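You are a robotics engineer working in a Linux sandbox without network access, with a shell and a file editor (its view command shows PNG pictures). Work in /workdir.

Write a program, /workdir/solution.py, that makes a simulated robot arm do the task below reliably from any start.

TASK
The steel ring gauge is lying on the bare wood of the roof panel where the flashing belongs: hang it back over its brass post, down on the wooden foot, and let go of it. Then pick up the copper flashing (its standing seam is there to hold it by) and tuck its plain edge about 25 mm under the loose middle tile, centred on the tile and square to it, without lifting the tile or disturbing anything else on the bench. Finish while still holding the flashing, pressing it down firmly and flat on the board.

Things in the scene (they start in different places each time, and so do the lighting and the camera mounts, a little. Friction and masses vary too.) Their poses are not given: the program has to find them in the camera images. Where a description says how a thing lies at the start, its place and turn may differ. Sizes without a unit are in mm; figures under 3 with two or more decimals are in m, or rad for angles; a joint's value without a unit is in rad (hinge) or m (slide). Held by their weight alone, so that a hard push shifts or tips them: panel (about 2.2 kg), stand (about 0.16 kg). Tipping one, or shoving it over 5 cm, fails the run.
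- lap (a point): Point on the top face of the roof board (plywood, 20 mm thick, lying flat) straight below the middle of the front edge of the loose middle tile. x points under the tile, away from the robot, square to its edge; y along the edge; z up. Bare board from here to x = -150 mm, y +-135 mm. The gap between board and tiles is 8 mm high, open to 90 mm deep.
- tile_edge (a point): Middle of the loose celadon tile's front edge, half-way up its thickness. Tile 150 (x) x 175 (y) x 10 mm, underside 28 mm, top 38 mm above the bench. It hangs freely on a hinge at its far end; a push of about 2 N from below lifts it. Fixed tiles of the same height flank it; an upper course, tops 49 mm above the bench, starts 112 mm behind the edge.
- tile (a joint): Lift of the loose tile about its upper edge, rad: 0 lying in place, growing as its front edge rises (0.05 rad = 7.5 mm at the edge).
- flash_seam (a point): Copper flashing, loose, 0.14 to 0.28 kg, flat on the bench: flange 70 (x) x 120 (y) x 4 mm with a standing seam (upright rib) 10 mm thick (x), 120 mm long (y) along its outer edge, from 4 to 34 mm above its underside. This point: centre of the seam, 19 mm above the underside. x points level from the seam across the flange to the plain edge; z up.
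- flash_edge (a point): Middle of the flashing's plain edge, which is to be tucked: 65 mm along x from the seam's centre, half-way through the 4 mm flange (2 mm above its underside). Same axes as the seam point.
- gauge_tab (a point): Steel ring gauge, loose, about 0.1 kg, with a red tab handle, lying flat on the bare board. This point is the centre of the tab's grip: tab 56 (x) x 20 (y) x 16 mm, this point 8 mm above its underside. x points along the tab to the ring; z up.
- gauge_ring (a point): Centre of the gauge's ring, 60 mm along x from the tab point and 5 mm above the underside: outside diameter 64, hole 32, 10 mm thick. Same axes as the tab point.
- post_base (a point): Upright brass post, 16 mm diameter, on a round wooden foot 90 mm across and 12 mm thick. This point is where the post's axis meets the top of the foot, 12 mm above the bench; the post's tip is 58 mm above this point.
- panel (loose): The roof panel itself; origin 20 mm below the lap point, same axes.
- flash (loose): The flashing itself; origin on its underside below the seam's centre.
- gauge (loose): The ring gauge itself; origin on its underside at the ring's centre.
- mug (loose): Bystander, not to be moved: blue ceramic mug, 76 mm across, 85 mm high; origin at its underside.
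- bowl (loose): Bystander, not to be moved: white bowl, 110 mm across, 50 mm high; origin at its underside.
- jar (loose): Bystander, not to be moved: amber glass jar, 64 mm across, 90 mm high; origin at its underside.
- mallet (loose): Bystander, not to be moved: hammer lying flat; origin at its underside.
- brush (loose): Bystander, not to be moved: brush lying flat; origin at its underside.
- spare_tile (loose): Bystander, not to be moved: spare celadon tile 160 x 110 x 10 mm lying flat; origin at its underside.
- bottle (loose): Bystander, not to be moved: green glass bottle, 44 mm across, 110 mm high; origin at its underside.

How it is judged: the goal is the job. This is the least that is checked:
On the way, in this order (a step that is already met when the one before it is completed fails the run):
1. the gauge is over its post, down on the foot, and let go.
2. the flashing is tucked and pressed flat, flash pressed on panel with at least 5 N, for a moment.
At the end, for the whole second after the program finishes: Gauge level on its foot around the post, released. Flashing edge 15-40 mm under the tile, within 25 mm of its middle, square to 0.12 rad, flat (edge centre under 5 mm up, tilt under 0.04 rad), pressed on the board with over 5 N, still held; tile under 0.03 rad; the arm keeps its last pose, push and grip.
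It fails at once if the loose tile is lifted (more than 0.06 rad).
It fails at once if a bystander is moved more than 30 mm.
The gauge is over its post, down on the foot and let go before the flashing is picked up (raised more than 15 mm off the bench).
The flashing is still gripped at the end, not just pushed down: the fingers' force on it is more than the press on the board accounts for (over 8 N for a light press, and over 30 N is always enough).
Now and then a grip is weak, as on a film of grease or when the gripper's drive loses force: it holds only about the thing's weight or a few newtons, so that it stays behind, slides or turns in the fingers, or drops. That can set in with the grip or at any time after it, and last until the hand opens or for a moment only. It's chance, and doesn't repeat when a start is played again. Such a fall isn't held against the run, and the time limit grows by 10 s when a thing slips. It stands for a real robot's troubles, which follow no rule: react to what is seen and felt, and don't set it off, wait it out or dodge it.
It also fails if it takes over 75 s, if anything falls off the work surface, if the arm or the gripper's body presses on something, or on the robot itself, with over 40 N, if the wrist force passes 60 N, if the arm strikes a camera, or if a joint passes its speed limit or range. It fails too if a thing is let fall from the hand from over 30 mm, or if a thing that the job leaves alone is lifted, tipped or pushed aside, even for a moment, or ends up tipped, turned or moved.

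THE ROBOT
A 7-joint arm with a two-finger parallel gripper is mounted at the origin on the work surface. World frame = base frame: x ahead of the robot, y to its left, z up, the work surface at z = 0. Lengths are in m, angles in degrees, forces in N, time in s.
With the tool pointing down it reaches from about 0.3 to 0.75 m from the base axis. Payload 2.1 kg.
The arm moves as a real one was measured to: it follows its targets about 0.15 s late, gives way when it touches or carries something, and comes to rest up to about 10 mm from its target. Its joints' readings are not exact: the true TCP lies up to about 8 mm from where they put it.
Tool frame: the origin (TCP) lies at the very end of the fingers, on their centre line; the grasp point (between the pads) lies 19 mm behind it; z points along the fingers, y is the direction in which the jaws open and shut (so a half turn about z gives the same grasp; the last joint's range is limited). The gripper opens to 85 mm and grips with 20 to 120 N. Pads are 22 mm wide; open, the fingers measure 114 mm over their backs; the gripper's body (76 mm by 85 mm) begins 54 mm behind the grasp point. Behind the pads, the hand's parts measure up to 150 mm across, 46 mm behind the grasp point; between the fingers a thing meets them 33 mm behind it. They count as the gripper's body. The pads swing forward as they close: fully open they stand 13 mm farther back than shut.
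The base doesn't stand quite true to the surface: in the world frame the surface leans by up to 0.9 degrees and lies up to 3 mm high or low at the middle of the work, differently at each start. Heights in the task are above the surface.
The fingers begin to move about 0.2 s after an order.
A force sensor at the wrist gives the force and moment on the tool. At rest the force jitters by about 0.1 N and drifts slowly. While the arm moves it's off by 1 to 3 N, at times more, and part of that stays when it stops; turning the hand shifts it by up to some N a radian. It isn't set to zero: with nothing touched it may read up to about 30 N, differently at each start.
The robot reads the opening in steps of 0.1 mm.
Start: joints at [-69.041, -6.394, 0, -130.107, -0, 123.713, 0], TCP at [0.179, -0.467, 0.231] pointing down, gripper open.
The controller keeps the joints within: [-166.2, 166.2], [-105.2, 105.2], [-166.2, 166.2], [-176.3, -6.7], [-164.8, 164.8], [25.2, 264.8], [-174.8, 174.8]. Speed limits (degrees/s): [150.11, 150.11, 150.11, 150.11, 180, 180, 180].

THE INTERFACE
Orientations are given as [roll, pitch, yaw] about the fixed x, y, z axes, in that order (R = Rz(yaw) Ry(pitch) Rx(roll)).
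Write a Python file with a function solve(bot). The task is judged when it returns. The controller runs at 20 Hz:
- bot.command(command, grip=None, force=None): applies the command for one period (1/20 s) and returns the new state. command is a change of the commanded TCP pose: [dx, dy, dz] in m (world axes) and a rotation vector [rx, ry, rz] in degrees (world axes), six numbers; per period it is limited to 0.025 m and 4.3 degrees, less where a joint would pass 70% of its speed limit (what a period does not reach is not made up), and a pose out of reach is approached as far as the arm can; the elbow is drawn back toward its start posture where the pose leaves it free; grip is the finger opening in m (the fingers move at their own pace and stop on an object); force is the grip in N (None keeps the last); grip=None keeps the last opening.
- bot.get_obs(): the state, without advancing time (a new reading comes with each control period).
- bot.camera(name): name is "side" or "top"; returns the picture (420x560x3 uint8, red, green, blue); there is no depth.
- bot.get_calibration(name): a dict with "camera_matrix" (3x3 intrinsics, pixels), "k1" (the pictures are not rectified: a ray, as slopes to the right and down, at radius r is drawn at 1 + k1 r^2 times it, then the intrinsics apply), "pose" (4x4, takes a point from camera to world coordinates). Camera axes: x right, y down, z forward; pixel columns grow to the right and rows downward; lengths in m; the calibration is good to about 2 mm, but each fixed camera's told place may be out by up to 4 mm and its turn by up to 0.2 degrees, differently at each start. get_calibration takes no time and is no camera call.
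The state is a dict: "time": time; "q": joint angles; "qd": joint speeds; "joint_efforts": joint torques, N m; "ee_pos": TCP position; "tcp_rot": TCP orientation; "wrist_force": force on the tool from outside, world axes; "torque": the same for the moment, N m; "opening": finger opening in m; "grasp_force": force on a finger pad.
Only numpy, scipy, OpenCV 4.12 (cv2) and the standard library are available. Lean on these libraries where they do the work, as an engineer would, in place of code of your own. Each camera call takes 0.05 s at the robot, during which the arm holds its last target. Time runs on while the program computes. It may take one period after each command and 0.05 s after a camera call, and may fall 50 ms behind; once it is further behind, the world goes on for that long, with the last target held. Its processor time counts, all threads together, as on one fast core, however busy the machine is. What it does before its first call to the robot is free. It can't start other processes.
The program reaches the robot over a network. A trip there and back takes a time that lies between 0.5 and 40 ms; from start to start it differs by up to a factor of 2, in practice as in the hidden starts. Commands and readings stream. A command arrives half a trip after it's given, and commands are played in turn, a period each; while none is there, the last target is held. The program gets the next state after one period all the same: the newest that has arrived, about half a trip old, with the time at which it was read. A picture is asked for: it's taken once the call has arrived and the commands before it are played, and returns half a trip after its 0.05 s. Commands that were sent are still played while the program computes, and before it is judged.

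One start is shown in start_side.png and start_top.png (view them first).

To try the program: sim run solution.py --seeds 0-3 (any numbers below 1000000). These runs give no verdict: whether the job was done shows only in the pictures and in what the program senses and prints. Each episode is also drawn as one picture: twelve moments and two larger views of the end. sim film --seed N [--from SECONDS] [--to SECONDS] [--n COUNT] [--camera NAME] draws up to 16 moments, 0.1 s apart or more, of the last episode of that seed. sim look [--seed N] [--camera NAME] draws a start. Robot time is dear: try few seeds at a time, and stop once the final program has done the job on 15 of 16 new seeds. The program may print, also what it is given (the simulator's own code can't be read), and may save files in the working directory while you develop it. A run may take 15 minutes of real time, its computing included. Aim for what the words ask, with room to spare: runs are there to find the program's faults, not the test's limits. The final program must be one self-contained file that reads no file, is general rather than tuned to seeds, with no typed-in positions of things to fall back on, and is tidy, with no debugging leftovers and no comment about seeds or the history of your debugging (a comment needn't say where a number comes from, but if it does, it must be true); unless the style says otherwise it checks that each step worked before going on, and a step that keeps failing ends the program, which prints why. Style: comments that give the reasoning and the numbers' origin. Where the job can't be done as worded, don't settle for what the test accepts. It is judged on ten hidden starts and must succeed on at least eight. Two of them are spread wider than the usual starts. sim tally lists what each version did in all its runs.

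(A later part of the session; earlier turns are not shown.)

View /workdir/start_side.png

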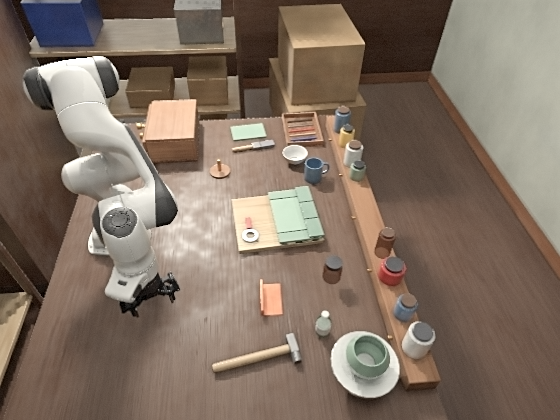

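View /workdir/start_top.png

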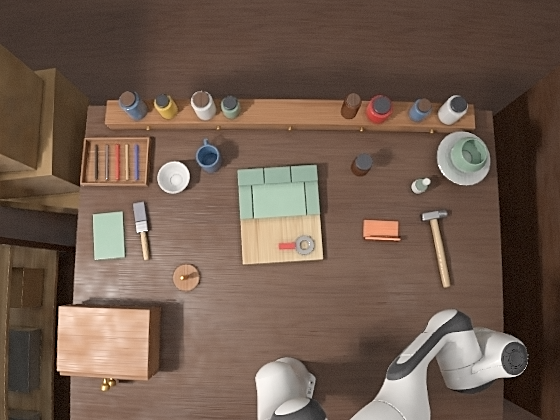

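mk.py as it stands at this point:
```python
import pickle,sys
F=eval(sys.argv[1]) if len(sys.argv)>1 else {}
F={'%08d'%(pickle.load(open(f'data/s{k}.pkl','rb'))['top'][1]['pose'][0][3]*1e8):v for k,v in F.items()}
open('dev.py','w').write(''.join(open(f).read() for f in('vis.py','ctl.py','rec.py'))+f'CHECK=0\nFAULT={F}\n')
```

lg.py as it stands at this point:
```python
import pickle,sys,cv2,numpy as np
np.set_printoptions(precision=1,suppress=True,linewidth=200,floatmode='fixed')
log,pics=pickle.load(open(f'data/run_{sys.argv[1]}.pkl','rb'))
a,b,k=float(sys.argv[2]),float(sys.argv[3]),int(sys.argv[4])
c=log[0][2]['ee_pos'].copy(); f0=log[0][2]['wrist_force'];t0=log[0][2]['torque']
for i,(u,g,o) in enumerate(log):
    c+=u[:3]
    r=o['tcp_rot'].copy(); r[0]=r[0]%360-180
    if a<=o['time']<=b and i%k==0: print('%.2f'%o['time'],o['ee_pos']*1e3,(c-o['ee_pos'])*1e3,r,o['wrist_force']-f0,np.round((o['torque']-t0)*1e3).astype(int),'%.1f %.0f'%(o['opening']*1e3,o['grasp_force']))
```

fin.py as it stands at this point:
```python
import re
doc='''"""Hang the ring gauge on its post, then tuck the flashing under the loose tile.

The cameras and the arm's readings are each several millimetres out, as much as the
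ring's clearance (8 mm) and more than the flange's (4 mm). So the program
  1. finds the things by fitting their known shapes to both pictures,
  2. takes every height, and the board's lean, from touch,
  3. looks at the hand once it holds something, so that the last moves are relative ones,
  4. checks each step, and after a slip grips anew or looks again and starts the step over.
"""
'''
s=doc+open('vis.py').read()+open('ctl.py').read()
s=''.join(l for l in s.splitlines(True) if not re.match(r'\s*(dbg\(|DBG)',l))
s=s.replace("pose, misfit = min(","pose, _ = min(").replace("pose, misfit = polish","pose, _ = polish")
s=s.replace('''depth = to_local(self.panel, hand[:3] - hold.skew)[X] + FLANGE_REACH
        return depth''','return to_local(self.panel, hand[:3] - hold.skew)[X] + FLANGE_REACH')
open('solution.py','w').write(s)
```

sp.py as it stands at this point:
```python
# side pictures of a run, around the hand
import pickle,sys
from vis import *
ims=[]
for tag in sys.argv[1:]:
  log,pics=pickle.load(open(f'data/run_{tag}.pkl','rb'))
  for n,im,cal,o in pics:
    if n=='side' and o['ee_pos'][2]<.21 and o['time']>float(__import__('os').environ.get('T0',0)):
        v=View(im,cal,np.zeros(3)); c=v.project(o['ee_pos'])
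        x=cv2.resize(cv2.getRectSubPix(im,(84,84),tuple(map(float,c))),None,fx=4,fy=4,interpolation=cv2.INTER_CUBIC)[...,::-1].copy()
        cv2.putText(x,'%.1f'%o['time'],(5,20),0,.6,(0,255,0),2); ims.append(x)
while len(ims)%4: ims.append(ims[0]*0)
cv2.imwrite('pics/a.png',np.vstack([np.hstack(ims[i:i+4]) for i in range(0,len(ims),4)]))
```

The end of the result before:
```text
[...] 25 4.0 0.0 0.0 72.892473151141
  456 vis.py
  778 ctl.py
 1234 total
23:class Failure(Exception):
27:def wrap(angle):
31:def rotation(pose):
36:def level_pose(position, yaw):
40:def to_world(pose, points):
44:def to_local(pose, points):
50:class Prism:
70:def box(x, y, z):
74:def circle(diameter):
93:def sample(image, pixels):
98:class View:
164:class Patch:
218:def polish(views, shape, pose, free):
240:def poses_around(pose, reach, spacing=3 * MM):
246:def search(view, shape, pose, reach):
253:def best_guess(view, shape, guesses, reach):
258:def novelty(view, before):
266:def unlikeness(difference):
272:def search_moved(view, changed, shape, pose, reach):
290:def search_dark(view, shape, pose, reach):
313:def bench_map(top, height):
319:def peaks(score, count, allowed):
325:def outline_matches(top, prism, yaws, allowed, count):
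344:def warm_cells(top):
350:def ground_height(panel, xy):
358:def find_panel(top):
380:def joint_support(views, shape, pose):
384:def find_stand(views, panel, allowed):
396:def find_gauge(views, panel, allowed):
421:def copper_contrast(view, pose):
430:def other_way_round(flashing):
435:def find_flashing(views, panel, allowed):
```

```bash
cd /workdir; python3 mk.py; sim run dev.py --seeds 17,24 | cut -c1-160
```

```text
seed 17: ran (37.83 s, 0.85 s of it while the program computed)
  peaks (forces smoothed over 0.04 s; joint_speed as a share of its limit): {'wrist_N': 20.61, 'joint_speed': 0.48}
  printed:
       .0.1 P [564.8 6.1 0. -4.4 0. 0. ] S [428.6 284.6 3.5 0. 0. 0. ] G [ 511.3 44.7 25.4 -107.8 0. 0. ] F [ 520.3 -260.6 -3. -127.8 0. 0. ] 29.0 51.0 34.4 17.
       .0.1 plan 0.3 [ 428.6 284.6 15.5 -149.5 0. 0. ]
       .6.1 touch 8.0 [-7.3 2.5 1.1 -0.1 -0. 0. ] [-6.1 -2.4 8.3]
       .7.0 closed [-7.4 1.9 7.3 0.1 -0.2 -0.3] [-0.1 -0.2 -0. ] 18.6 73.6
       .9.5 sight [ 2.5 -0.6 0. ] 65.4 57.7 14.2 9.5 10.5 11.8 7.3 mis 16.7 droop 1.0
       .15.2 foot [-0. -0.5 -3.1 0. -0.1 -0. ] [-1. -0.6 5. ]
       .17.2 hung [ 0. -3. 0. 0. 0. 0.] 81.4 [1.2 1.8 0. 0. 0. 0. ]
     17.2 s  hanging the gauge: done
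       .22.8 touch 0.0 [ 0.6 -0.5 -0.4 -0.1 -0. -0. ] [-1.5 0.9 4.7]
       .23.7 closed [-1.3 1.1 5.3 0. -0.2 0.1] [ 0.2 -0.1 -2.7] 8.6 80.5
       .23.7 carry 50.0
       .28.2 board 6.5 [-1.2 -0.1 4.4]
       .31.5 press 5 17.1 [16.4 15.8] [-4.4 0.1 17.1] [479.8 12.6 22.5 -4.6 -0.5 4.3]
       .31.6 seam 59.6 depth -28.2 skew [ 7.5 -6. 7.8] y 5.3
       .31.6 along -9.6 4.5
       .36.5 press 5 17.5 [33.4 7.2] [-5.1 1.6 17.5] [525. 9.2 20.8 -4.4 -0.3 4.2]
       .36.5 seam 63.6 depth 25.1 skew [ 7.5 -6. 8.2] y 0.0
     36.5 s  the edge is 25 mm under the tile, pressed flat with 18 N
     36.5 s  tucking the flashing: done
    TAG 36259086
seed 24: ran (39.69 s, 0.78 s of it while the program computed)
  peaks (forces smoothed over 0.04 s; joint_speed as a share of its limit): {'wrist_N': 21.61, 'joint_speed': 0.39}
  printed:
       .0.1 P [505. 68.3 0. 0.5 0. 0. ] S [452.3 289. 0. 0. 0. 0. ] G [461.1 14.1 19.7 -86.7 0. 0. ] F [ 452.5 -493.4 -5.8 62.2 0. 0. ] 32.4 65.0 38.3 14.2 192.
       .0.1 plan 0.3 [452.3 289. 12. -30.2 0. 0. ]
       .6.5 touch 6.0 [-5.7 -0.4 -0.7 0. 0.1 -0. ] [-5. -0.3 10.3]
       .7.4 closed [-5.5 -1.3 5.4 -0.1 0.3 -0.6] [ 0.2 -0.1 0.1] 17.8 76.9
       .10.2 sight [3.6 0.7 0. ] 87.5 68.6 17.9 8.4 16.3 13.6 14.3 mis 24.5 droop 2.4
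       .15.7 foot [ 0.6 0.4 1.1 -0. 0.1 -0.2] [-0.6 -0.5 4.2]
       .17.7 hung [0. 0. 0. 0. 0. 0.] 79.6 [ 0.1 -0.5 0. 0. 0. 0. ]
     17.7 s  hanging the gauge: done
       .24.2 touch 10.5 [ 5.3 8.8 -0.3 0. -0.1 -0. ] [-0.7 0.7 4.4]
       .25.1 closed [ 4.3 10.6 5.5 -0. -0.1 -0.1] [-0. -0.7 1. ] 8.6 79.9
       .25.1 carry 120.0
       .31.5 board 0.8 [-1.2 -0.2 4.2]
       .33.2 press 5 15.0 [10.2 -2. ] [-2.8 -0.1 15. ] [420. 67.8 18.2 0.1 -1. 1.3]
       .33.2 seam 45.6 depth -27.5 skew [7.5 4.5 3.9] y -4.1
       .33.3 along 14.5 9.0
       .38.3 press 5 17.6 [28.6 33.9] [-4.8 -0.6 17.6] [465.2 68.6 20.7 0.5 -0.7 1. ]
       .38.4 seam 50.8 depth 25.2 skew [7.5 4.5 5.1] y 0.6
     38.4 s  the edge is 25 mm under the tile, pressed flat with 18 N
     38.4 s  tucking the flashing: done
    TAG 33758567
seed 17 drawn, picture: /workdir/pics/film_65_17.png
seed 24 drawn, picture: /workdir/pics/film_65_24.png
2 run
```

```bash
cd /workdir; python3 lg.py 36259086 23.3 28.4 2; echo; python3 lg.py 38180659 44.9 47.6 2; T0=30 python3 sp.py 36259086
```

```text
23.36 [ 519.7 -260.1    8.5] [-2.8  0.8  3.7] [  0.0  -0.3 -37.8] [-0.6  0.1  0.0] [ 82  36 185] 41.2 0
23.46 [ 518.9 -260.0    8.0] [-2.0  0.6  4.2] [  0.0  -0.2 -37.8] [-0.3  0.0  0.0] [ 80  19 185] 26.2 0
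23.56 [ 519.0 -259.7    7.9] [-2.1  0.4  4.3] [  0.1  -0.2 -37.8] [0.1 1.1 0.5] [ 530 -167  171] 11.2 1
23.66 [ 519.4 -259.8    8.6] [-2.5  0.4  3.5] [  0.1  -0.3 -37.8] [-0.0 -0.2 -2.0] [106  -3 189] 8.6 80
23.76 [ 518.8 -259.3    8.2] [-1.2 -0.5  4.5] [  0.1  -0.2 -37.8] [-0.5 -0.2  1.9] [114  50 199] 8.6 81
23.86 [ 518.8 -259.4    8.2] [-0.7 -0.8  8.6] [  0.1  -0.2 -37.8] [-0.1 -0.2  0.3] [114 -46 184] 8.6 81
23.96 [ 518.9 -259.5    8.4] [-0.5 -0.9 17.0] [  0.1  -0.2 -37.8] [-0.4 -0.1 -2.0] [122  40 180] 8.6 81
24.06 [ 520.4 -260.2   11.0] [-1.9 -0.1 27.3] [  0.1  -0.5 -37.8] [-0.0 -0.0 -3.1] [136  68 193] 8.6 81
24.16 [ 523.3 -261.6   19.0] [-5.3  1.4 34.5] [  0.2  -0.9 -37.8] [ 0.3 -0.4 -4.0] [133  20 180] 8.6 81
24.26 [ 525.3 -262.3   33.1] [-8.1  2.4 35.8] [  0.3  -1.1 -37.8] [ 0.3 -1.0 -2.9] [129  14 186] 8.6 81
24.36 [ 526.0 -262.3   50.8] [-9.4  5.4 30.5] [  0.4  -1.0 -37.8] [ 0.2 -0.4 -2.7] [119   7 175] 8.6 81
24.46 [ 525.4 -261.1   68.2] [-8.9 10.6 21.0] [  0.4  -0.8 -37.5] [-0.5 -1.2 -1.5] [ 77  31 187] 8.6 81
24.56 [ 525.0 -257.2   81.5] [-8.0 16.4 11.1] [  0.3  -0.6 -36.8] [-0.6 -0.9 -0.2] [ 38  54 196] 8.6 81
24.66 [ 525.1 -248.8   88.1] [-7.4 21.1  4.9] [  0.2  -0.3 -34.7] [-0.6 -0.7 -0.4] [ 49  26 195] 8.6 81
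24.76 [ 525.3 -236.3   88.6] [-7.1 24.8  4.2] [  0.2  -0.0 -31.0] [ 0.1 -0.7 -0.5] [ 63   7 228] 8.6 81
24.86 [ 524.7 -220.6   86.0] [-6.4 27.7  6.7] [  0.3   0.5 -25.8] [-0.2 -1.1 -0.5] [ 90  48 243] 8.6 81
24.96 [ 524.2 -202.4   84.0] [-6.6 28.0  8.7] [  0.4   1.0 -19.3] [-0.4 -1.0 -1.5] [ 98  13 281] 8.6 81
25.06 [ 523.5 -183.0   83.9] [-7.1 26.8  8.8] [  0.7   1.3 -12.1] [-0.1  0.4 -2.0] [134  23 303] 8.6 81
25.16 [ 521.8 -163.6   84.8] [-7.3 25.3  7.9] [ 1.0  1.5 -4.5] [-0.1  0.5 -0.4] [127  23 336] 9.7 18
25.26 [ 519.2 -144.9   85.8] [-7.1 24.3  6.7] [1.2 1.6 3.1] [ 0.4 -1.7 -1.5] [155  80 344] 8.4 84
25.36 [ 516.4 -127.0   86.1] [-7.2 23.7  6.3] [ 1.5  1.5 10.8] [-0.6 -1.4 -1.0] [137  75 363] 8.4 84
25.46 [ 513.3 -109.5   85.9] [-7.6 23.2  6.5] [ 1.6  1.3 18.5] [-0.3 -0.5 -1.2] [146 109 358] 8.4 84
25.56 [509.8 -92.2  85.5] [-8.2 22.7  6.8] [ 1.8  1.1 26.3] [-0.3 -1.3 -1.5] [110 124 350] 8.4 84
25.66 [506.0 -75.2  85.2] [-9.0 22.1  7.0] [ 1.9  0.8 34.0] [-0.1 -0.3 -0.5] [115 150 354] 8.4 84
25.76 [501.5 -58.7  85.1] [-9.6 21.6  7.0] [ 2.0  0.6 41.8] [-1.1 -0.8 -1.4] [ 96 157 326] 8.4 84
25.86 [496.4 -42.7  85.0] [-10.3  21.3   7.0] [ 2.0  0.4 49.5] [-1.8 -1.7 -1.9] [ 89 188 307] 8.4 84
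25.96 [490.9 -27.2  85.0] [-10.0  19.0   7.0] [ 2.0  0.2 57.3] [-0.4 -2.0 -1.9] [ 85 202 275] 8.4 84
26.06 [485.0 -12.7  85.0] [-8.4 14.8  6.9] [ 1.9  0.1 64.8] [ 0.5 -0.2 -1.0] [ 96 230 247] 8.4 84
26.16 [479.4  -0.8  85.0] [-6.1 10.3  6.6] [ 1.8  0.1 71.4] [ 0.1 -0.6 -2.3] [101 251 224] 8.4 84
26.26 [475.0   7.4  85.2] [-3.2  6.6  6.0] [ 1.7  0.1 76.7] [-0.1 -0.1 -2.0] [ 89 261 185] 8.4 84
26.36 [471.9  12.6  85.2] [0.3 3.1 5.1] [ 1.4  0.0 80.8] [-0.0 -1.1 -1.8] [ 69 301 167] 8.4 84
26.46 [470.6  15.6  85.0] [ 3.4 -0.3  4.3] [ 1.1  0.0 83.6] [-0.4 -1.0 -1.2] [ 36 298 147] 8.4 84
26.56 [471.1  16.7  84.5] [ 4.5 -2.2  4.2] [ 0.7 -0.1 85.2] [ 0.1 -0.7 -1.4] [ 37 291 138] 8.4 84
26.66 [472.1  15.8  84.5] [ 4.3 -1.8  1.3] [ 0.5 -0.1 86.0] [-0.0 -1.0 -1.6] [  5 295 128] 8.4 84
26.76 [472.8  14.2  84.6] [ 4.1 -0.2 -2.5] [ 0.3 -0.1 86.2] [-0.1 -1.1 -1.5] [-32 269 125] 8.4 84
26.86 [472.6  13.3  84.0] [ 5.0  0.7 -6.9] [ 0.3 -0.0 86.2] [-0.2 -1.0 -1.2] [-23 285 135] 8.4 84
26.96 [471.8  13.5  81.9] [ 6.9  0.5 -9.8] [ 0.3 -0.0 86.2] [-0.1 -1.0 -1.0] [ -7 299 127] 8.4 84
27.06 [471.6  14.2  77.7] [  8.4  -0.3 -10.0] [ 0.3 -0.1 86.2] [-0.0 -1.3 -1.3] [ -9 278 129] 8.4 84
27.16 [471.7  14.5  72.1] [ 9.3 -0.9 -7.5] [ 0.4 -0.3 86.2] [ 0.5 -1.5 -2.2] [-14 281 129] 8.4 84
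27.26 [471.9  14.5  66.8] [10.2 -1.1 -4.1] [ 0.4 -0.4 86.1] [-0.4 -1.9 -2.2] [-28 301 139] 8.4 84
27.36 [472.6  14.2  63.3] [10.3 -1.0 -2.1] [ 0.4 -0.4 86.1] [-0.4 -1.3 -2.0] [-19 307 141] 8.4 84
27.46 [474.0  14.0  61.7] [ 9.2 -0.9 -2.7] [ 0.4 -0.3 86.1] [ 0.1 -1.4 -1.8] [-16 269 144] 8.4 84
27.56 [475.1  14.0  60.8] [ 7.9 -1.1 -4.7] [ 0.4 -0.2 86.0] [-0.1 -1.0 -1.1] [-22 270 137] 8.4 84
27.66 [475.2  14.0  59.2] [ 7.5 -1.2 -6.5] [ 0.4 -0.1 85.9] [ 0.1 -1.0 -1.1] [  1 271 142] 8.4 84
27.76 [474.9  13.8  56.4] [ 8.0 -1.2 -8.8] [ 0.5 -0.0 85.7] [-0.3 -1.3 -1.4] [ -8 285 145] 8.4 84
27.86 [474.6  13.6  52.4] [ 8.4 -1.0 -9.9] [ 0.6  0.0 85.6] [-0.1 -0.9 -1.6] [-11 277 134] 8.4 84
27.96 [474.5  13.3  47.4] [  8.7  -0.7 -10.0] [ 0.6  0.0 85.6] [ 0.5 -1.3 -1.4] [-12 282 141] 8.4 84
28.06 [474.4  13.2  41.9] [ 9.1 -0.7 -6.4] [ 0.6 -0.0 85.6] [-0.3 -1.6 -2.2] [  0 275 133] 8.4 84
28.16 [475.7  13.0  38.8] [ 8.0 -0.4 -4.3] [ 0.3 -0.0 85.6] [-3.0 -1.3  6.7] [552 585 321] 8.4 85
28.26 [477.3  13.1  39.5] [ 6.0 -0.6 -4.7] [ 0.1 -0.0 85.6] [-0.9 -1.6  2.1] [120 340 179] 8.4 84
28.36 [477.4  13.0  39.4] [ 6.0 -0.4 -7.3] [ 0.1  0.0 85.6] [-1.9 -1.4  3.4] [281 491 240] 8.4 84

44.93 [ 453.7 -179.9   13.0] [-4.2  0.4  4.7] [  0.3  -0.6 -19.5] [-1.2 -0.0 -0.3] [ -4  89 -82] 26.2 0
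45.03 [ 453.6 -180.0   12.9] [-4.1  0.5  4.7] [  0.3  -0.6 -19.5] [-0.9 -0.3  0.1] [-10  50 -96] 11.2 0
45.13 [ 454.2 -180.5   14.1] [-4.7  1.0  3.6] [  0.3  -0.7 -19.5] [-0.8 -0.2 -1.2] [ -7  41 -90] 8.6 80
45.23 [ 453.6 -180.2   13.6] [-4.1  0.5  4.2] [  0.4  -0.6 -19.4] [-0.9 -0.1  0.5] [-137  172  -97] 8.6 80
45.33 [ 453.6 -180.2   13.7] [-4.0  0.3  8.0] [  0.3  -0.6 -19.3] [-1.3  0.2  0.4] [ -23  187 -123] 8.6 80
45.43 [ 453.2 -180.3   13.6] [-3.6  0.2 16.2] [  0.2  -0.5 -19.0] [-1.0 -0.1 -1.7] [-23  70 -89] 8.6 80
45.53 [ 453.2 -180.1   15.5] [-3.4  0.1 26.7] [  0.2  -0.4 -18.8] [-1.4  0.1 -2.3] [ 31 118 -90] 8.6 80
45.63 [ 454.8 -180.5   22.7] [-5.2  0.3 34.3] [  0.2  -0.4 -18.7] [-0.9  0.7 -2.8] [ 33  79 -96] 8.6 80
45.73 [ 457.2 -181.0   36.0] [-8.0  0.9 35.8] [  0.3  -0.4 -18.7] [-1.5  0.3 -1.3] [  1  53 -88] 9.7 14
45.83 [ 458.3 -181.1   52.9] [-9.2  3.3 30.9] [  0.4  -0.4 -18.8] [-1.4  0.0 -1.3] [-17  45 -83] 8.2 84
45.93 [ 458.0 -180.3   69.7] [-7.5  7.6 21.8] [  0.4  -0.4 -18.6] [-0.7 -0.1 -1.5] [-36  81 -95] 8.2 84
46.03 [ 457.7 -177.3   83.0] [-4.3 12.3 11.7] [  0.4  -0.3 -17.8] [-1.5 -1.0 -0.8] [-76 112 -99] 8.2 84
46.13 [ 458.8 -170.7   90.6] [-1.3 16.4  4.2] [  0.3  -0.1 -16.0] [-1.8  0.5 -0.0] [-54 108 -94] 8.2 84
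46.23 [ 461.2 -161.0   92.3] [ 0.9 20.2  2.2] [  0.2  -0.0 -12.4] [-0.7 -1.2 -1.3] [-51  83 -85] 8.2 84
46.33 [ 463.9 -148.7   91.4] [ 3.1 23.6  2.9] [ 0.3  0.1 -7.4] [-2.3 -1.0 -1.7] [-67 114 -96] 8.2 84
46.43 [ 467.7 -133.6   90.8] [ 3.8 24.6  3.3] [ 0.4  0.2 -1.1] [-1.4 -1.5 -1.6] [-71 102 -63] 8.2 84
46.53 [ 472.2 -116.6   90.9] [ 3.1 23.6  3.1] [0.4 0.1 6.0] [-1.8 -1.3 -1.8] [-38  76 -52] 8.2 84
46.63 [476.1 -99.4  90.9] [ 2.5 22.6  2.8] [ 0.4  0.1 13.4] [-2.3 -0.4 -1.5] [-25  85 -19] 8.2 84
46.73 [479.3 -82.9  90.9] [ 2.2 22.4  2.6] [ 0.4  0.0 20.9] [-2.1 -0.6 -2.2] [-52 106   7] 8.2 84
46.83 [481.8 -66.9  91.0] [ 1.9 22.8  2.3] [ 0.4  0.0 28.3] [-0.9 -1.2 -1.5] [-75 113  33] 8.2 84
46.93 [483.8 -50.7  91.1] [ 1.6 23.1  2.0] [ 0.4 -0.0 35.9] [-1.4 -1.7 -2.5] [-95  99  71] 8.2 84
47.03 [485.3 -34.2  91.2] [ 1.3 23.1  1.6] [ 0.3 -0.1 43.4] [-2.0 -2.0 -2.2] [-100  105  111] 8.2 84
47.13 [486.2 -17.5  91.3] [ 1.0 23.1  1.3] [ 0.3 -0.1 51.0] [-1.6 -2.1 -2.7] [-114  112  168] 8.2 84
47.23 [486.7  -1.0  91.4] [ 0.7 20.9  0.9] [ 0.3 -0.1 58.5] [-1.6 -1.4 -1.5] [-116   95  206] 8.2 84
47.33 [486.5  14.9  91.5] [ 0.9 16.4  0.3] [ 0.2 -0.1 65.7] [-2.2 -1.0 -2.1] [-80  94 263] 8.2 84
47.43 [485.9  28.3  91.6] [ 1.7 11.2 -0.7] [ 0.2 -0.1 72.0] [-1.3 -0.9 -1.9] [-75  93 304] 8.2 84
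47.53 [485.2  38.0  91.5] [ 3.1  6.7 -2.0] [ 0.2 -0.0 77.2] [-2.4 -0.0 -2.0] [-85  87 316] 8.2 84
```

```bash
cd /workdir; python3 fin.py; grep -n -i 'dbg\|seed' solution.py; awk 'length>116{print FNR}' solution.py; python3 - <<'E'
import ast,re
src=open('solution.py').read(); t=ast.parse(src)
for f in ast.walk(t):
    if isinstance(f,ast.FunctionDef):
        N=[n for n in ast.walk(f) if isinstance(n,ast.Name)]
        u=({n.id for n in N if isinstance(n.ctx,ast.Store)}|{a.arg for a in f.args.args})-{n.id for n in N if isinstance(n.ctx,ast.Load)}-{'_'}
        if u or len(re.findall(r'\b'+f.name+r'\b',src))<2: print(f.name,u)
print([n for n in set(re.findall(r'^([A-Z_]+) =',src,re.M)) if len(re.findall(r'\b'+n+r'\b',src))<2])
E
sed -n '/finding the things/,/^def panel_distance/p' solution.py | sed -n '1,15p;78,150p'; sim run solution.py --seeds 1000-1007
```

```text
outline_matches {'score'}
[]
# ---------------------------------------------------------------- finding the things

# The bench as a map of 4 mm cells. Things are sought a little beyond the arm's
# stated reach of 0.3 to 0.75 m.
CELL = 4 * MM
MAP_XY = np.stack(np.meshgrid(np.arange(0.1, 0.95, CELL), np.arange(-0.7, 0.7, CELL), indexing="ij"), axis=-1)
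IN_REACH = np.abs(np.linalg.norm(MAP_XY, axis=-1) - 0.53) < 0.28
MIN_SUPPORT = 0.12  # things in plain view score 0.3 to 0.7


def bench_map(top, height):
    """The top picture redrawn on the level plane at this height, as red, green, blue."""
    points = np.dstack([MAP_XY, np.full(MAP_XY.shape[:2], height)])
    return cv2.split(sample(top.image, top.project(points)))

def joint_support(views, shape, pose):
    return np.mean([search(view, shape, pose, 6 * MM)[1] for view in views])


def find_stand(views, panel, allowed):
    """The foot has the bench's hue, only lighter, so its round outline has to pick it out."""
    poses = [search(views[0], STAND, level_pose([*xy, 0.0], 0.0), 6 * MM)[0]
             for xy, _ in outline_matches(views[0], STAND[0], [0.0], allowed, 5)
             if not ground_height(panel, xy)]
    support = [joint_support(views, STAND, pose) for pose in poses]
    if max(support, default=0) < MIN_SUPPORT:
        raise Failure("the stand is not in sight")
    return polish(views, STAND, poses[np.argmax(support)], [X, Y, Z])[0]


def find_gauge(views, panel, allowed):
    """The red tab gives the place; the rims tell on which side of it the ring is."""
    red, green, blue = bench_map(views[0], BOARD_TOP + 12 * MM)
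    redness = cv2.GaussianBlur(red - green - 1.5 * np.abs(green - blue), (0, 0), 1.5)  # low for wood and copper
    cells = peaks(redness, 4, allowed)
    found = []
    for cell in cells:
        if cell != cells[0] and redness[cell] < 0.6 * redness[cells[0]]:
            break
        near = np.linalg.norm(MAP_XY - MAP_XY[cell], axis=-1) < 55 * MM
        tab = MAP_XY[near & (redness >= (redness[cell] + np.percentile(redness[near], 80)) / 2)].mean(axis=0)
        tab = np.array([*tab, ground_height(panel, tab)])
        guesses = [level_pose(to_world(level_pose(tab, yaw), [60 * MM, 0, 0]), yaw)
                   for yaw in np.radians(np.arange(-180, 180, 6))]
        found.append(best_guess(views[0], GAUGE, guesses, 6 * MM))
    pose, support = max(found, key=lambda match: match[1])
    if support < MIN_SUPPORT:
        raise Failure("the gauge is not in sight")
    # A shadow's edge can pass for the rim, so refine from several starts and keep the best.
    starts = [pose + np.r_[x, y, 0, 0, 0, 0] * MM for x, y in ((0, 0), (5, 0), (-5, 0), (0, 5), (0, -5))]
    pose, _ = min((polish(views, GAUGE, start, [X, Y, Z, YAW]) for start in starts), key=lambda fit: fit[1])
    return pose


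def copper_contrast(view, pose):
    """How much redder a flashing here would be than its surroundings; a tool's handle fills too little of it."""
    patch = Patch(view, FLASHING, pose)
    (x, y), inside = patch.corner, patch.faces > 0
    redness = view.image[y:y + patch.size[0], x:x + patch.size[1]] @ (2, -1, -1)
    around = ndimage.binary_dilation(inside, iterations=5) & ~inside
    return max(np.percentile(redness[ndimage.binary_erosion(inside)], 30) - np.percentile(redness[around], 60), 0)


def other_way_round(flashing):
    """The same flange with the seam along its other long edge."""
    return level_pose(to_world(flashing, [60 * MM, 0, 0]), wrap(flashing[YAW] + np.pi))


def find_flashing(views, panel, allowed):
    """The flange's outline proposes places, colour picks one, drawings tell where the seam stands."""
    top, candidates = views[0], []
    for xy, line in outline_matches(top, FLASHING[0], np.radians(np.arange(0, 180, 5)), allowed, 8):
        centre = [*xy, ground_height(panel, xy)]
        for side in (0, 180):
            guesses = [level_pose(to_world(level_pose(centre, yaw), [-30 * MM, 0, 0]), yaw)
                       for yaw in wrap(line + np.radians([side - 3, side, side + 3]))]
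            pose, _ = best_guess(top, FLASHING, guesses, 12 * MM)
            support = joint_support(views, FLASHING, pose)
            candidates.append((support ** 2 * (copper_contrast(top, pose) + 5), support, pose))
    _, support, pose = max(candidates, key=lambda candidate: candidate[0], default=(0, 0, None))
    if support < MIN_SUPPORT:
        raise Failure("the flashing is not in sight")
    pose, _ = polish(views, FLASHING, pose, [X, Y, Z, YAW])
    rivals = [pose, polish(views, FLASHING, other_way_round(pose), [X, Y, Z, YAW])[0]]
    patches = [Patch(view, FLASHING, *rivals) for view in views]
    misfits = [sum(unlikeness(patch.residual(rival)).sum() for patch in patches) for rival in rivals]
    support = [joint_support(views, FLASHING, rival) for rival in rivals]
    return rivals[np.argmin(np.square(misfits) / support)]
seed 1000: ran (36.56 s, 0.94 s of it while the program computed)
  peaks (forces smoothed over 0.04 s; joint_speed as a share of its limit): {'wrist_N': 20.75, 'joint_speed': 0.58}
  printed:
     17.4 s  hanging the gauge: done
     35.2 s  the edge is 27 mm under the tile, pressed flat with 17 N
     35.2 s  tucking the flashing: done
seed 1001: ran (36.0 s, 0.9 s of it while the program computed)
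  peaks (forces smoothed over 0.04 s; joint_speed as a share of its limit): {'wrist_N': 20.91, 'joint_speed': 0.29}
  printed:
     17.2 s  hanging the gauge: done
     34.7 s  the edge is 28 mm under the tile, pressed flat with 17 N
     34.7 s  tucking the flashing: done
seed 1002: ran (38.03 s, 0.95 s of it while the program computed)
  peaks (forces smoothed over 0.04 s; joint_speed as a share of its limit): {'wrist_N': 18.68, 'joint_speed': 0.53}
  printed:
     17.3 s  hanging the gauge: done
     36.7 s  the edge is 26 mm under the tile, pressed flat with 18 N
     36.7 s  tucking the flashing: done
seed 1003: ran (40.93 s, 1.08 s of it while the program computed)
  peaks (forces smoothed over 0.04 s; joint_speed as a share of its limit): {'wrist_N': 17.89, 'joint_speed': 0.31}
  printed:
     18.7 s  hanging the gauge: done
     39.6 s  the edge is 26 mm under the tile, pressed flat with 18 N
     39.6 s  tucking the flashing: done
seed 1004: ran (37.43 s, 0.87 s of it while the program computed)
  peaks (forces smoothed over 0.04 s; joint_speed as a share of its limit): {'wrist_N': 21.78, 'joint_speed': 0.23}
  printed:
     17.9 s  hanging the gauge: done
     36.1 s  the edge is 25 mm under the tile, pressed flat with 17 N
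     36.1 s  tucking the flashing: done
seed 1005: ran (37.22 s, 0.97 s of it while the program computed)
  peaks (forces smoothed over 0.04 s; joint_speed as a share of its limit): {'wrist_N': 18.14, 'joint_speed': 0.43}
  printed:
     16.9 s  hanging the gauge: done
     35.9 s  the edge is 26 mm under the tile, pressed flat with 18 N
     35.9 s  tucking the flashing: done
seed 1006: ran (37.0 s, 0.98 s of it while the program computed)
  peaks (forces smoothed over 0.04 s; joint_speed as a share of its limit): {'wrist_N': 22.38, 'joint_speed': 0.6}
  printed:
     17.5 s  hanging the gauge: done
     35.7 s  the edge is 24 mm under the tile, pressed flat with 17 N
     35.7 s  tucking the flashing: done
seed 1007: ran (38.58 s, 0.9 s of it while the program computed)
  peaks (forces smoothed over 0.04 s; joint_speed as a share of its limit): {'wrist_N': 20.8, 'joint_speed': 0.51}
  printed:
     18.2 s  hanging the gauge: done
     37.3 s  the edge is 25 mm under the tile, pressed flat with 17 N
     37.3 s  tucking the flashing: done
seed 1000 drawn, picture: /workdir/pics/film_73_1000.png
seed 1001 drawn, picture: /workdir/pics/film_73_1001.png
seed 1002 drawn, picture: /workdir/pics/film_73_1002.png
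seed 1003 drawn, picture: /workdir/pics/film_73_1003.png
seed 1004 drawn, picture: /workdir/pics/film_73_1004.png
seed 1005 drawn, picture: /workdir/pics/film_73_1005.png
seed 1006 drawn, picture: /workdir/pics/film_73_1006.png
seed 1007 drawn, picture: /workdir/pics/film_73_1007.png
8 run
```

```bash
cd /workdir; cat > ends.py <<'E'
import cv2,glob,sys,subprocess,numpy as np
rows=[]
for s in range(int(sys.argv[1]),int(sys.argv[2])+1):
    subprocess.run(f'sim look --seed {s} --camera top',shell=True,capture_output=True)
    f=cv2.imread(sorted(glob.glob(f'pics/film_*_{s}.png'))[-1]); top,side=f[675:,:600],f[675:,600:]
    st=cv2.imread(f'pics/look_{s}.png'); st=cv2.resize(st,(600,450),interpolation=cv2.INTER_AREA)
    g=lambda i:cv2.cvtColor(i,cv2.COLOR_BGR2GRAY)
    d=np.dstack([g(top),g(top),g(st)])
    r=np.hstack([cv2.resize(d[125:335,80:520],(480,230)),cv2.resize(top[150:335,130:470],(422,230)),cv2.resize(side[140:370,190:400],(210,230)),cv2.resize(side[195:295,235:345],(253,230),interpolation=cv2.INTER_CUBIC)])
    cv2.putText(r,str(s),(4,222),0,.6,(0,255,255),2); rows.append(r)
cv2.imwrite('pics/a.png',np.vstack(rows))
E
python3 ends.py 1000 1007
```

View /workdir/pics/a.png

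```text
[ WARN:0@0.750] global loadsave.cpp:275 findDecoder imread_('pics/look_1000.png'): can't open/read file: check file path/integrity
Traceback (most recent call last):
  File "/workdir/ends.py", line 6, in <module>
    st=cv2.imread(f'pics/look_{s}.png'); st=cv2.resize(st,(600,450),interpolation=cv2.INTER_AREA)
                                            ~~~~~~~~~~^^^^^^^^^^^^^^^^^^^^^^^^^^^^^^^^^^^^^^^^^^^
cv2.error: OpenCV(4.12.0) /io/opencv/modules/imgproc/src/resize.cpp:4208: error: (-215:Assertion failed) !ssize.empty() in function 'resize'
```

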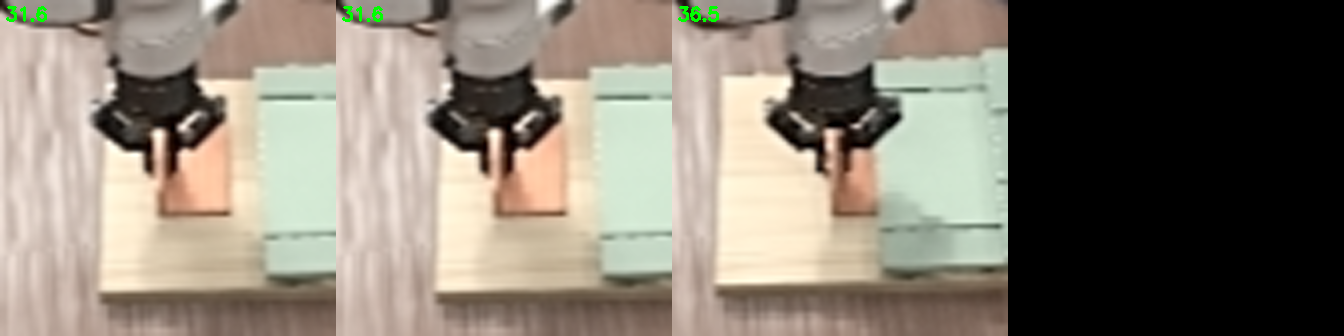

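```bash
cd /workdir; python3 - <<'E'
s=open('ends.py').read()
s=s.replace("    subprocess.run(f'sim look --seed {s} --camera top',shell=True,capture_output=True)","    p=subprocess.run(f'sim film --seed {s} --from 0 --to 0.2 --n 2 --camera top',shell=True,capture_output=True,text=True).stdout.split()[-1]")
s=s.replace("cv2.imread(f'pics/look_{s}.png')","cv2.imread(p)[:,:600]"); open('ends.py','w').write(s)
E
python3 ends.py 1000 1007
```

View /workdir/pics/a.png

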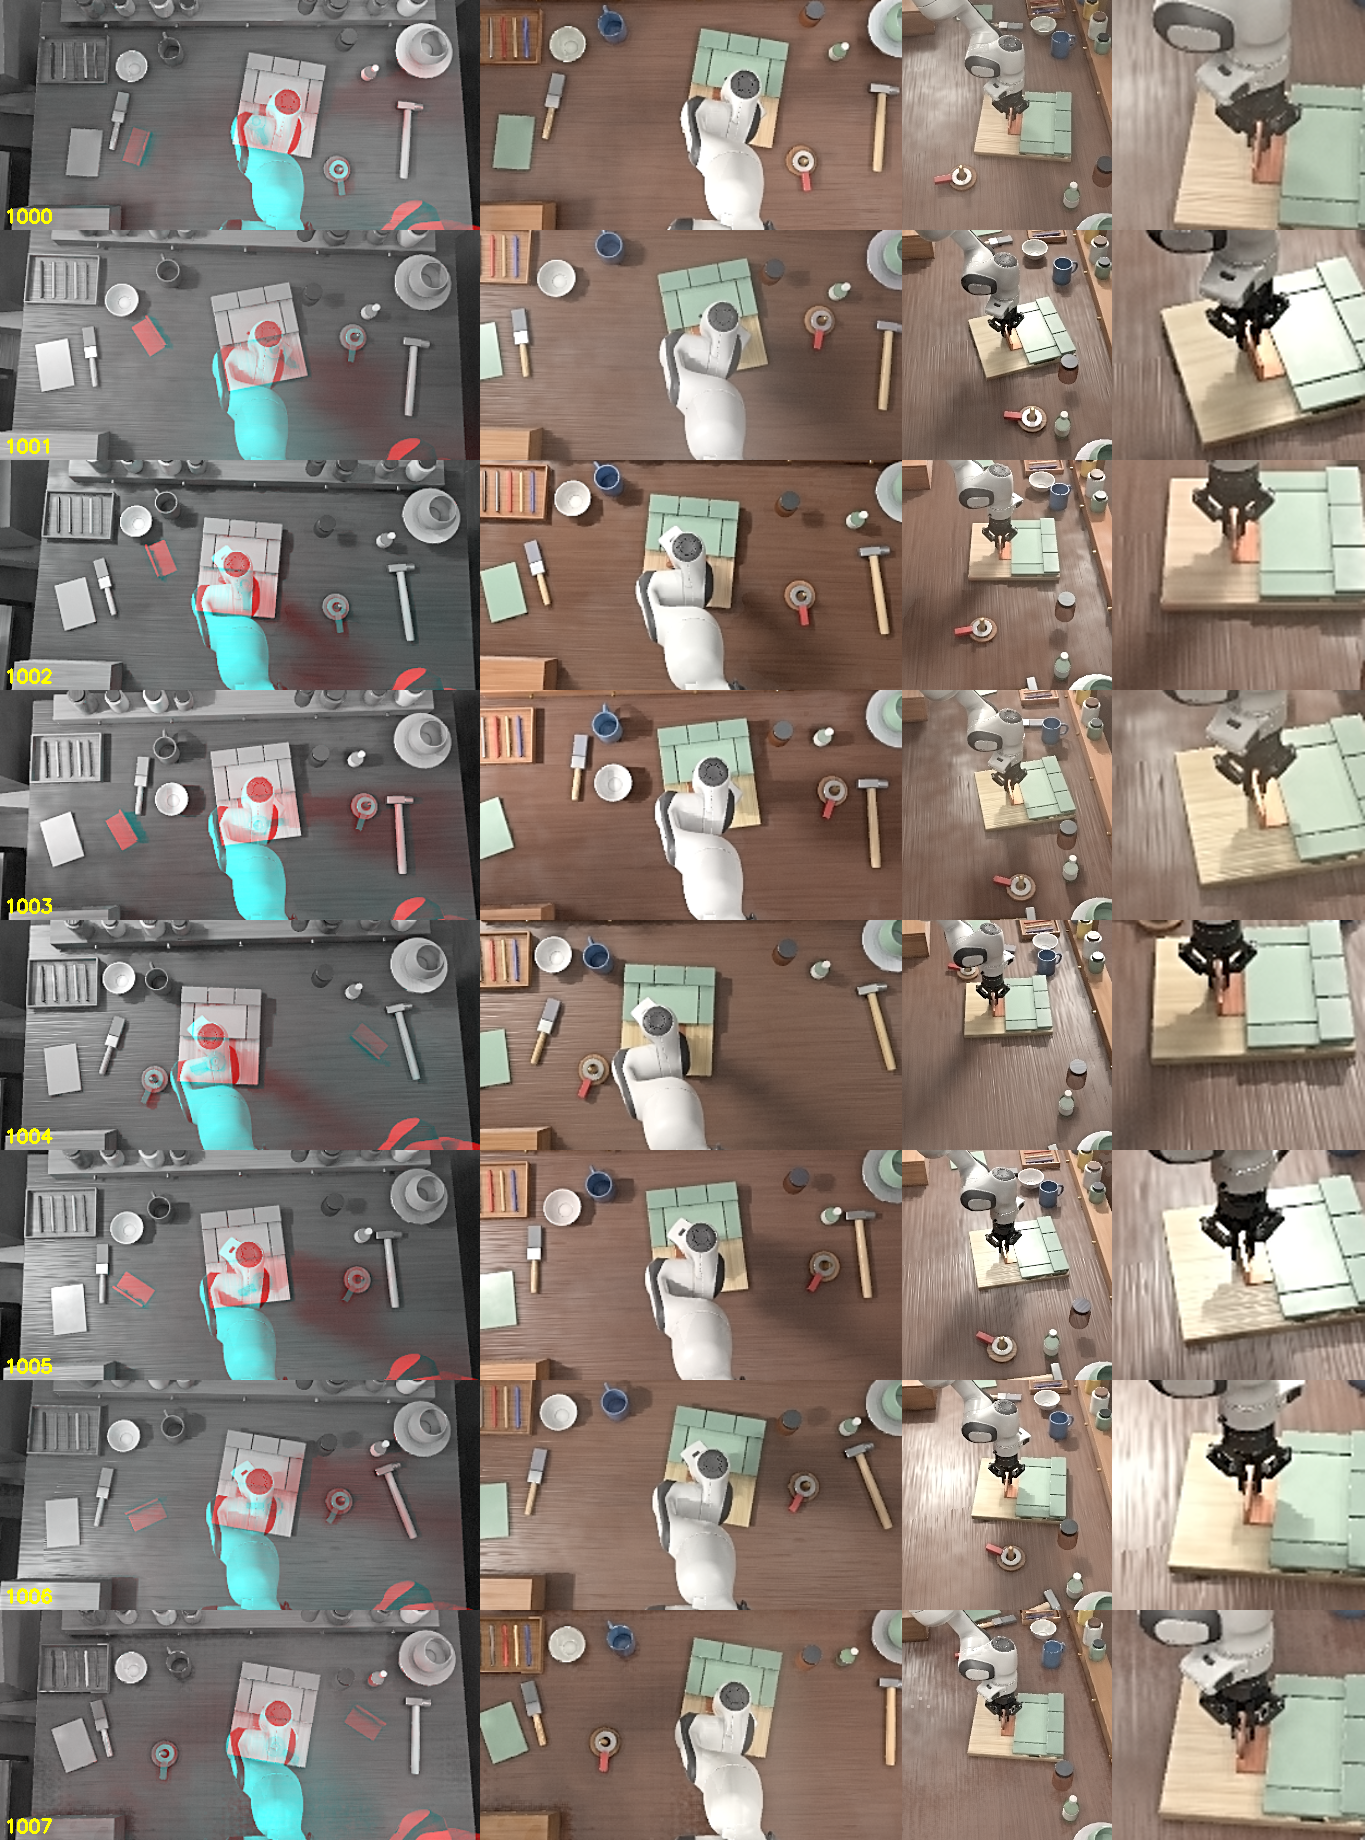

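```bash
cd /workdir; sim run solution.py --seeds 1008-1015 | grep -v drawn; python3 ends.py 1008 1015
```

View /workdir/pics/a.png

```text
seed 1008: ran (38.84 s, 0.93 s of it while the program computed)
  peaks (forces smoothed over 0.04 s; joint_speed as a share of its limit): {'wrist_N': 20.71, 'joint_speed': 0.48}
  printed:
     17.7 s  hanging the gauge: done
     37.5 s  the edge is 26 mm under the tile, pressed flat with 17 N
     37.5 s  tucking the flashing: done
seed 1009: ran (41.9 s, 0.95 s of it while the program computed)
  peaks (forces smoothed over 0.04 s; joint_speed as a share of its limit): {'wrist_N': 21.99, 'joint_speed': 0.6}
  printed:
     18.0 s  hanging the gauge: done
     29.5 s  the flashing is not held properly: gripping it anew on the board
     32.5 s  the flashing is not held properly: gripping it anew on the board
     40.6 s  the edge is 26 mm under the tile, pressed flat with 18 N
     40.6 s  tucking the flashing: done
seed 1010: ran (37.28 s, 0.89 s of it while the program computed)
  peaks (forces smoothed over 0.04 s; joint_speed as a share of its limit): {'wrist_N': 21.48, 'joint_speed': 0.47}
  printed:
     17.8 s  hanging the gauge: done
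     36.0 s  the edge is 26 mm under the tile, pressed flat with 17 N
     36.0 s  tucking the flashing: done
seed 1011: ran (37.98 s, 0.84 s of it while the program computed)
  peaks (forces smoothed over 0.04 s; joint_speed as a share of its limit): {'wrist_N': 18.08, 'joint_speed': 0.39}
  printed:
     17.7 s  hanging the gauge: done
     36.7 s  the edge is 26 mm under the tile, pressed flat with 18 N
     36.7 s  tucking the flashing: done
seed 1012: ran (41.43 s, 0.87 s of it while the program computed)
  peaks (forces smoothed over 0.04 s; joint_speed as a share of its limit): {'wrist_N': 21.63, 'joint_speed': 0.6}
  printed:
     18.4 s  hanging the gauge: done
     32.4 s  the flashing is not held properly: gripping it anew on the board
     40.1 s  the edge is 26 mm under the tile, pressed flat with 17 N
     40.1 s  tucking the flashing: done
seed 1013: ran (38.33 s, 0.82 s of it while the program computed)
  peaks (forces smoothed over 0.04 s; joint_speed as a share of its limit): {'wrist_N': 18.64, 'joint_speed': 0.31}
  printed:
     17.9 s  hanging the gauge: done
     37.0 s  the edge is 26 mm under the tile, pressed flat with 18 N
     37.0 s  tucking the flashing: done
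seed 1014: ran (38.6 s, 0.87 s of it while the program computed)
  peaks (forces smoothed over 0.04 s; joint_speed as a share of its limit): {'wrist_N': 19.96, 'joint_speed': 0.39}
  printed:
     17.8 s  hanging the gauge: done
     37.3 s  the edge is 25 mm under the tile, pressed flat with 18 N
     37.3 s  tucking the flashing: done
seed 1015: ran (37.58 s, 0.89 s of it while the program computed)
  peaks (forces smoothed over 0.04 s; joint_speed as a share of its limit): {'wrist_N': 20.0, 'joint_speed': 0.5}
  printed:
     17.1 s  hanging the gauge: done
     36.3 s  the edge is 25 mm under the tile, pressed flat with 17 N
     36.3 s  tucking the flashing: done
8 run
```

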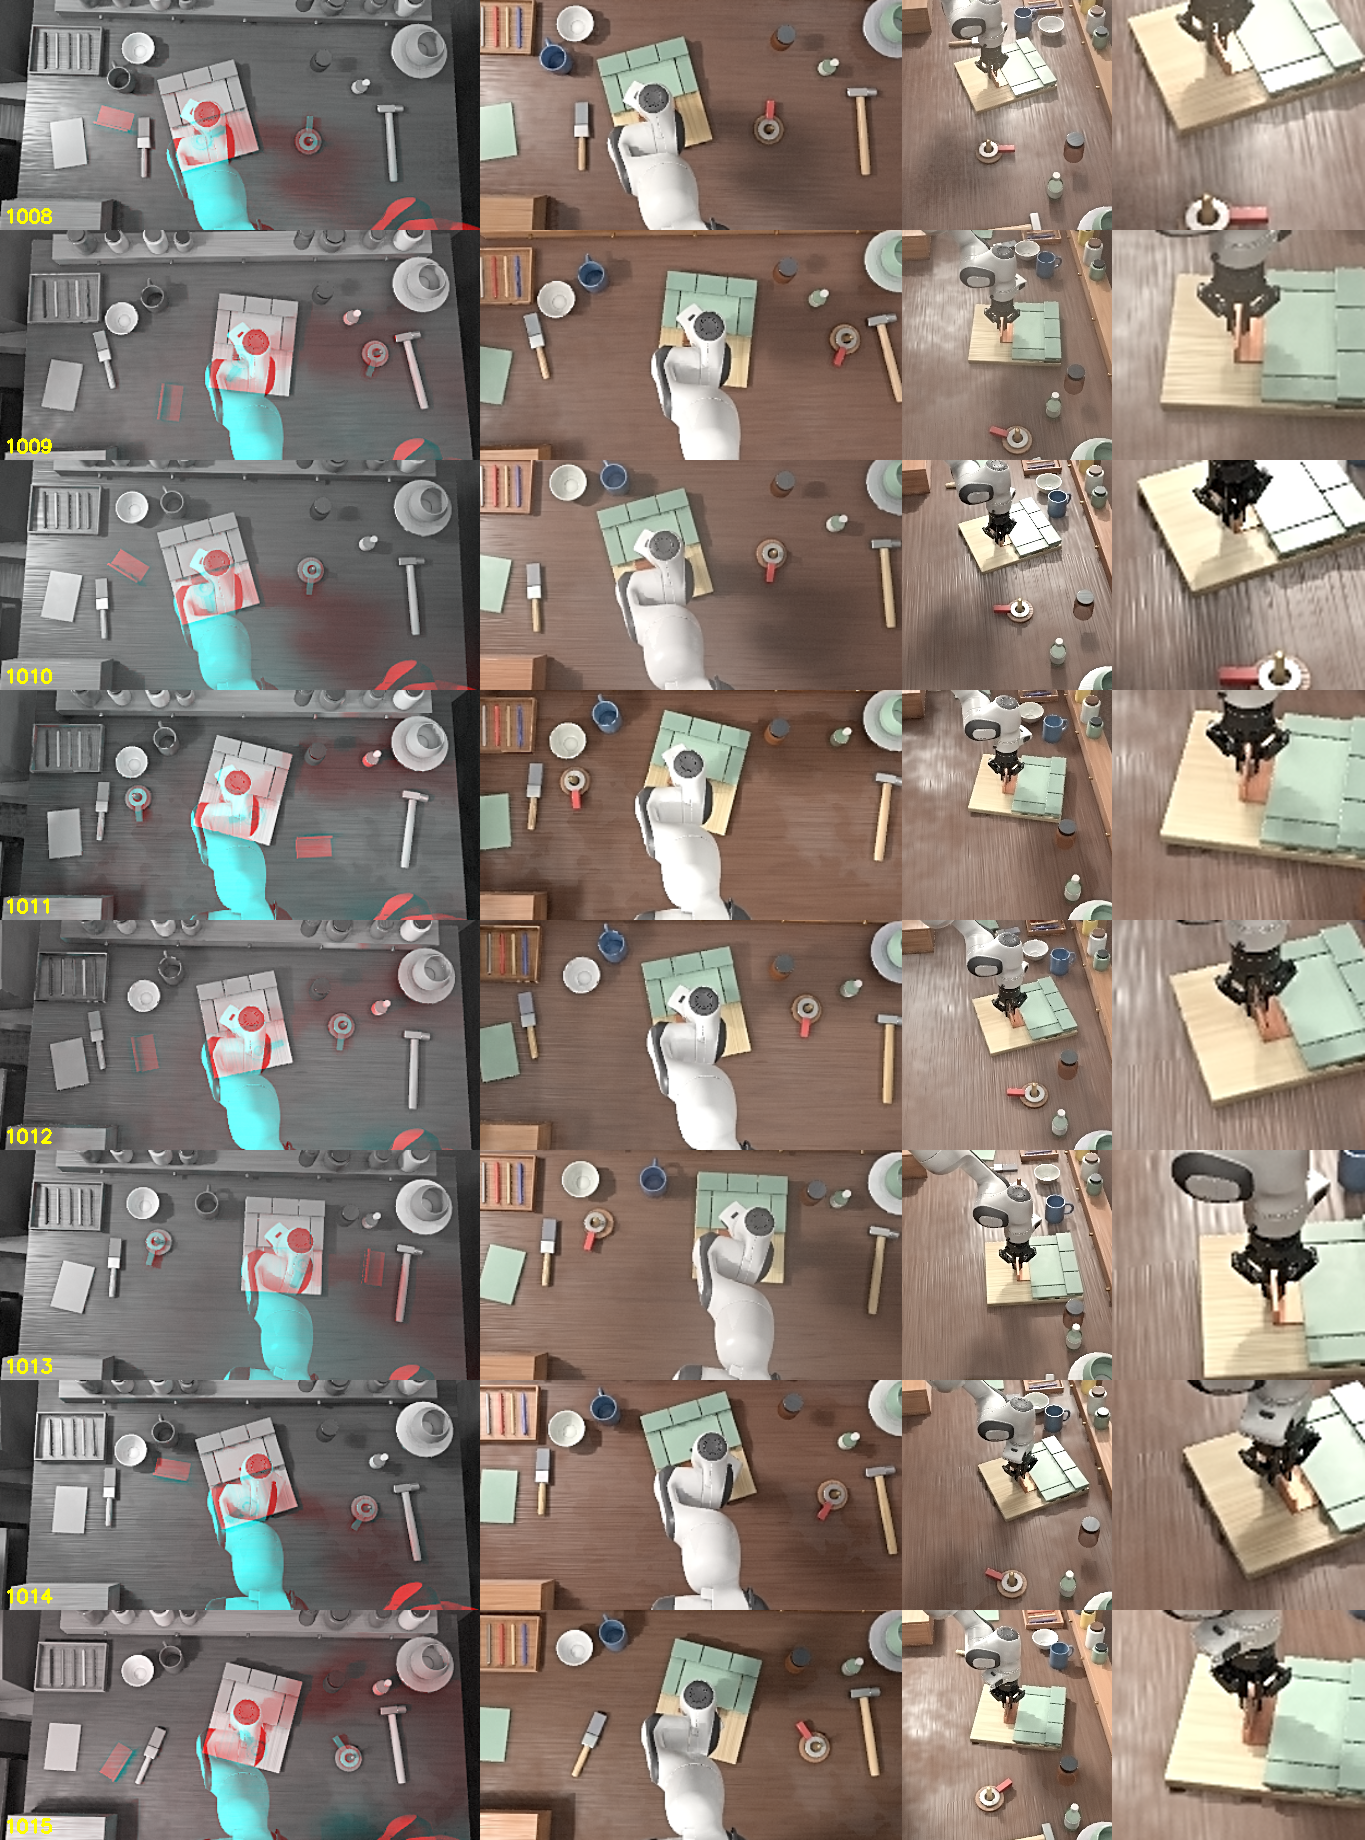

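```bash
cd /workdir; sim tally; grep -n '^import\|^from\|open(' solution.py
```

```text
version 1, cap.py: 12 runs, on seeds 0-11; peak wrist force 0 N, highest fall 0 mm, largest shift of a thing to be left alone 0 mm
version 2, e1.py: 1 runs, on seeds 2; peak wrist force 13 N, highest fall 0 mm, largest shift of a thing to be left alone 0 mm
version 3, dev.py: 2 runs, on seeds 0-1; peak wrist force 16 N, highest fall 3 mm, largest shift of a thing to be left alone 0 mm
version 4, dev.py: 4 runs, on seeds 1,3,10-11; peak wrist force 19 N, highest fall 0 mm, largest shift of a thing to be left alone 0 mm
version 5, dev.py: 4 runs, on seeds 4-5,7,9; peak wrist force 22 N, highest fall 0 mm, largest shift of a thing to be left alone 0 mm
version 6, cap.py: 24 runs, on seeds 12-35; peak wrist force 0 N, highest fall 0 mm, largest shift of a thing to be left alone 0 mm
version 7, dev.py: 3 runs, on seeds 18,21,24; peak wrist force 25 N, highest fall 0 mm, largest shift of a thing to be left alone 0 mm
version 8, dev.py: 5 runs, on seeds 6,8,12-14; peak wrist force 20 N, highest fall 101 mm, largest shift of a thing to be left alone 0 mm
version 9, dev.py: 4 runs, on seeds 6,13,16,20; peak wrist force 24 N, highest fall 27 mm, largest shift of a thing to be left alone 0 mm
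version 10, dev.py: 4 runs, on seeds 6,19-20,33; peak wrist force 22 N, highest fall 1 mm, largest shift of a thing to be left alone 0 mm
version 11, dev.py: 2 runs, on seeds 17,24; peak wrist force 22 N, highest fall 0 mm, largest shift of a thing to be left alone 0 mm
version 12, solution.py as it stands: 16 runs, on seeds 1000-1015; peak wrist force 22 N, highest fall 0 mm, largest shift of a thing to be left alone 0 mm
10:import itertools
11:from collections import deque
13:import cv2
14:import numpy as np
15:from scipy import ndimage
16:from scipy.spatial import ConvexHull
17:from scipy.spatial.transform import Rotation
```

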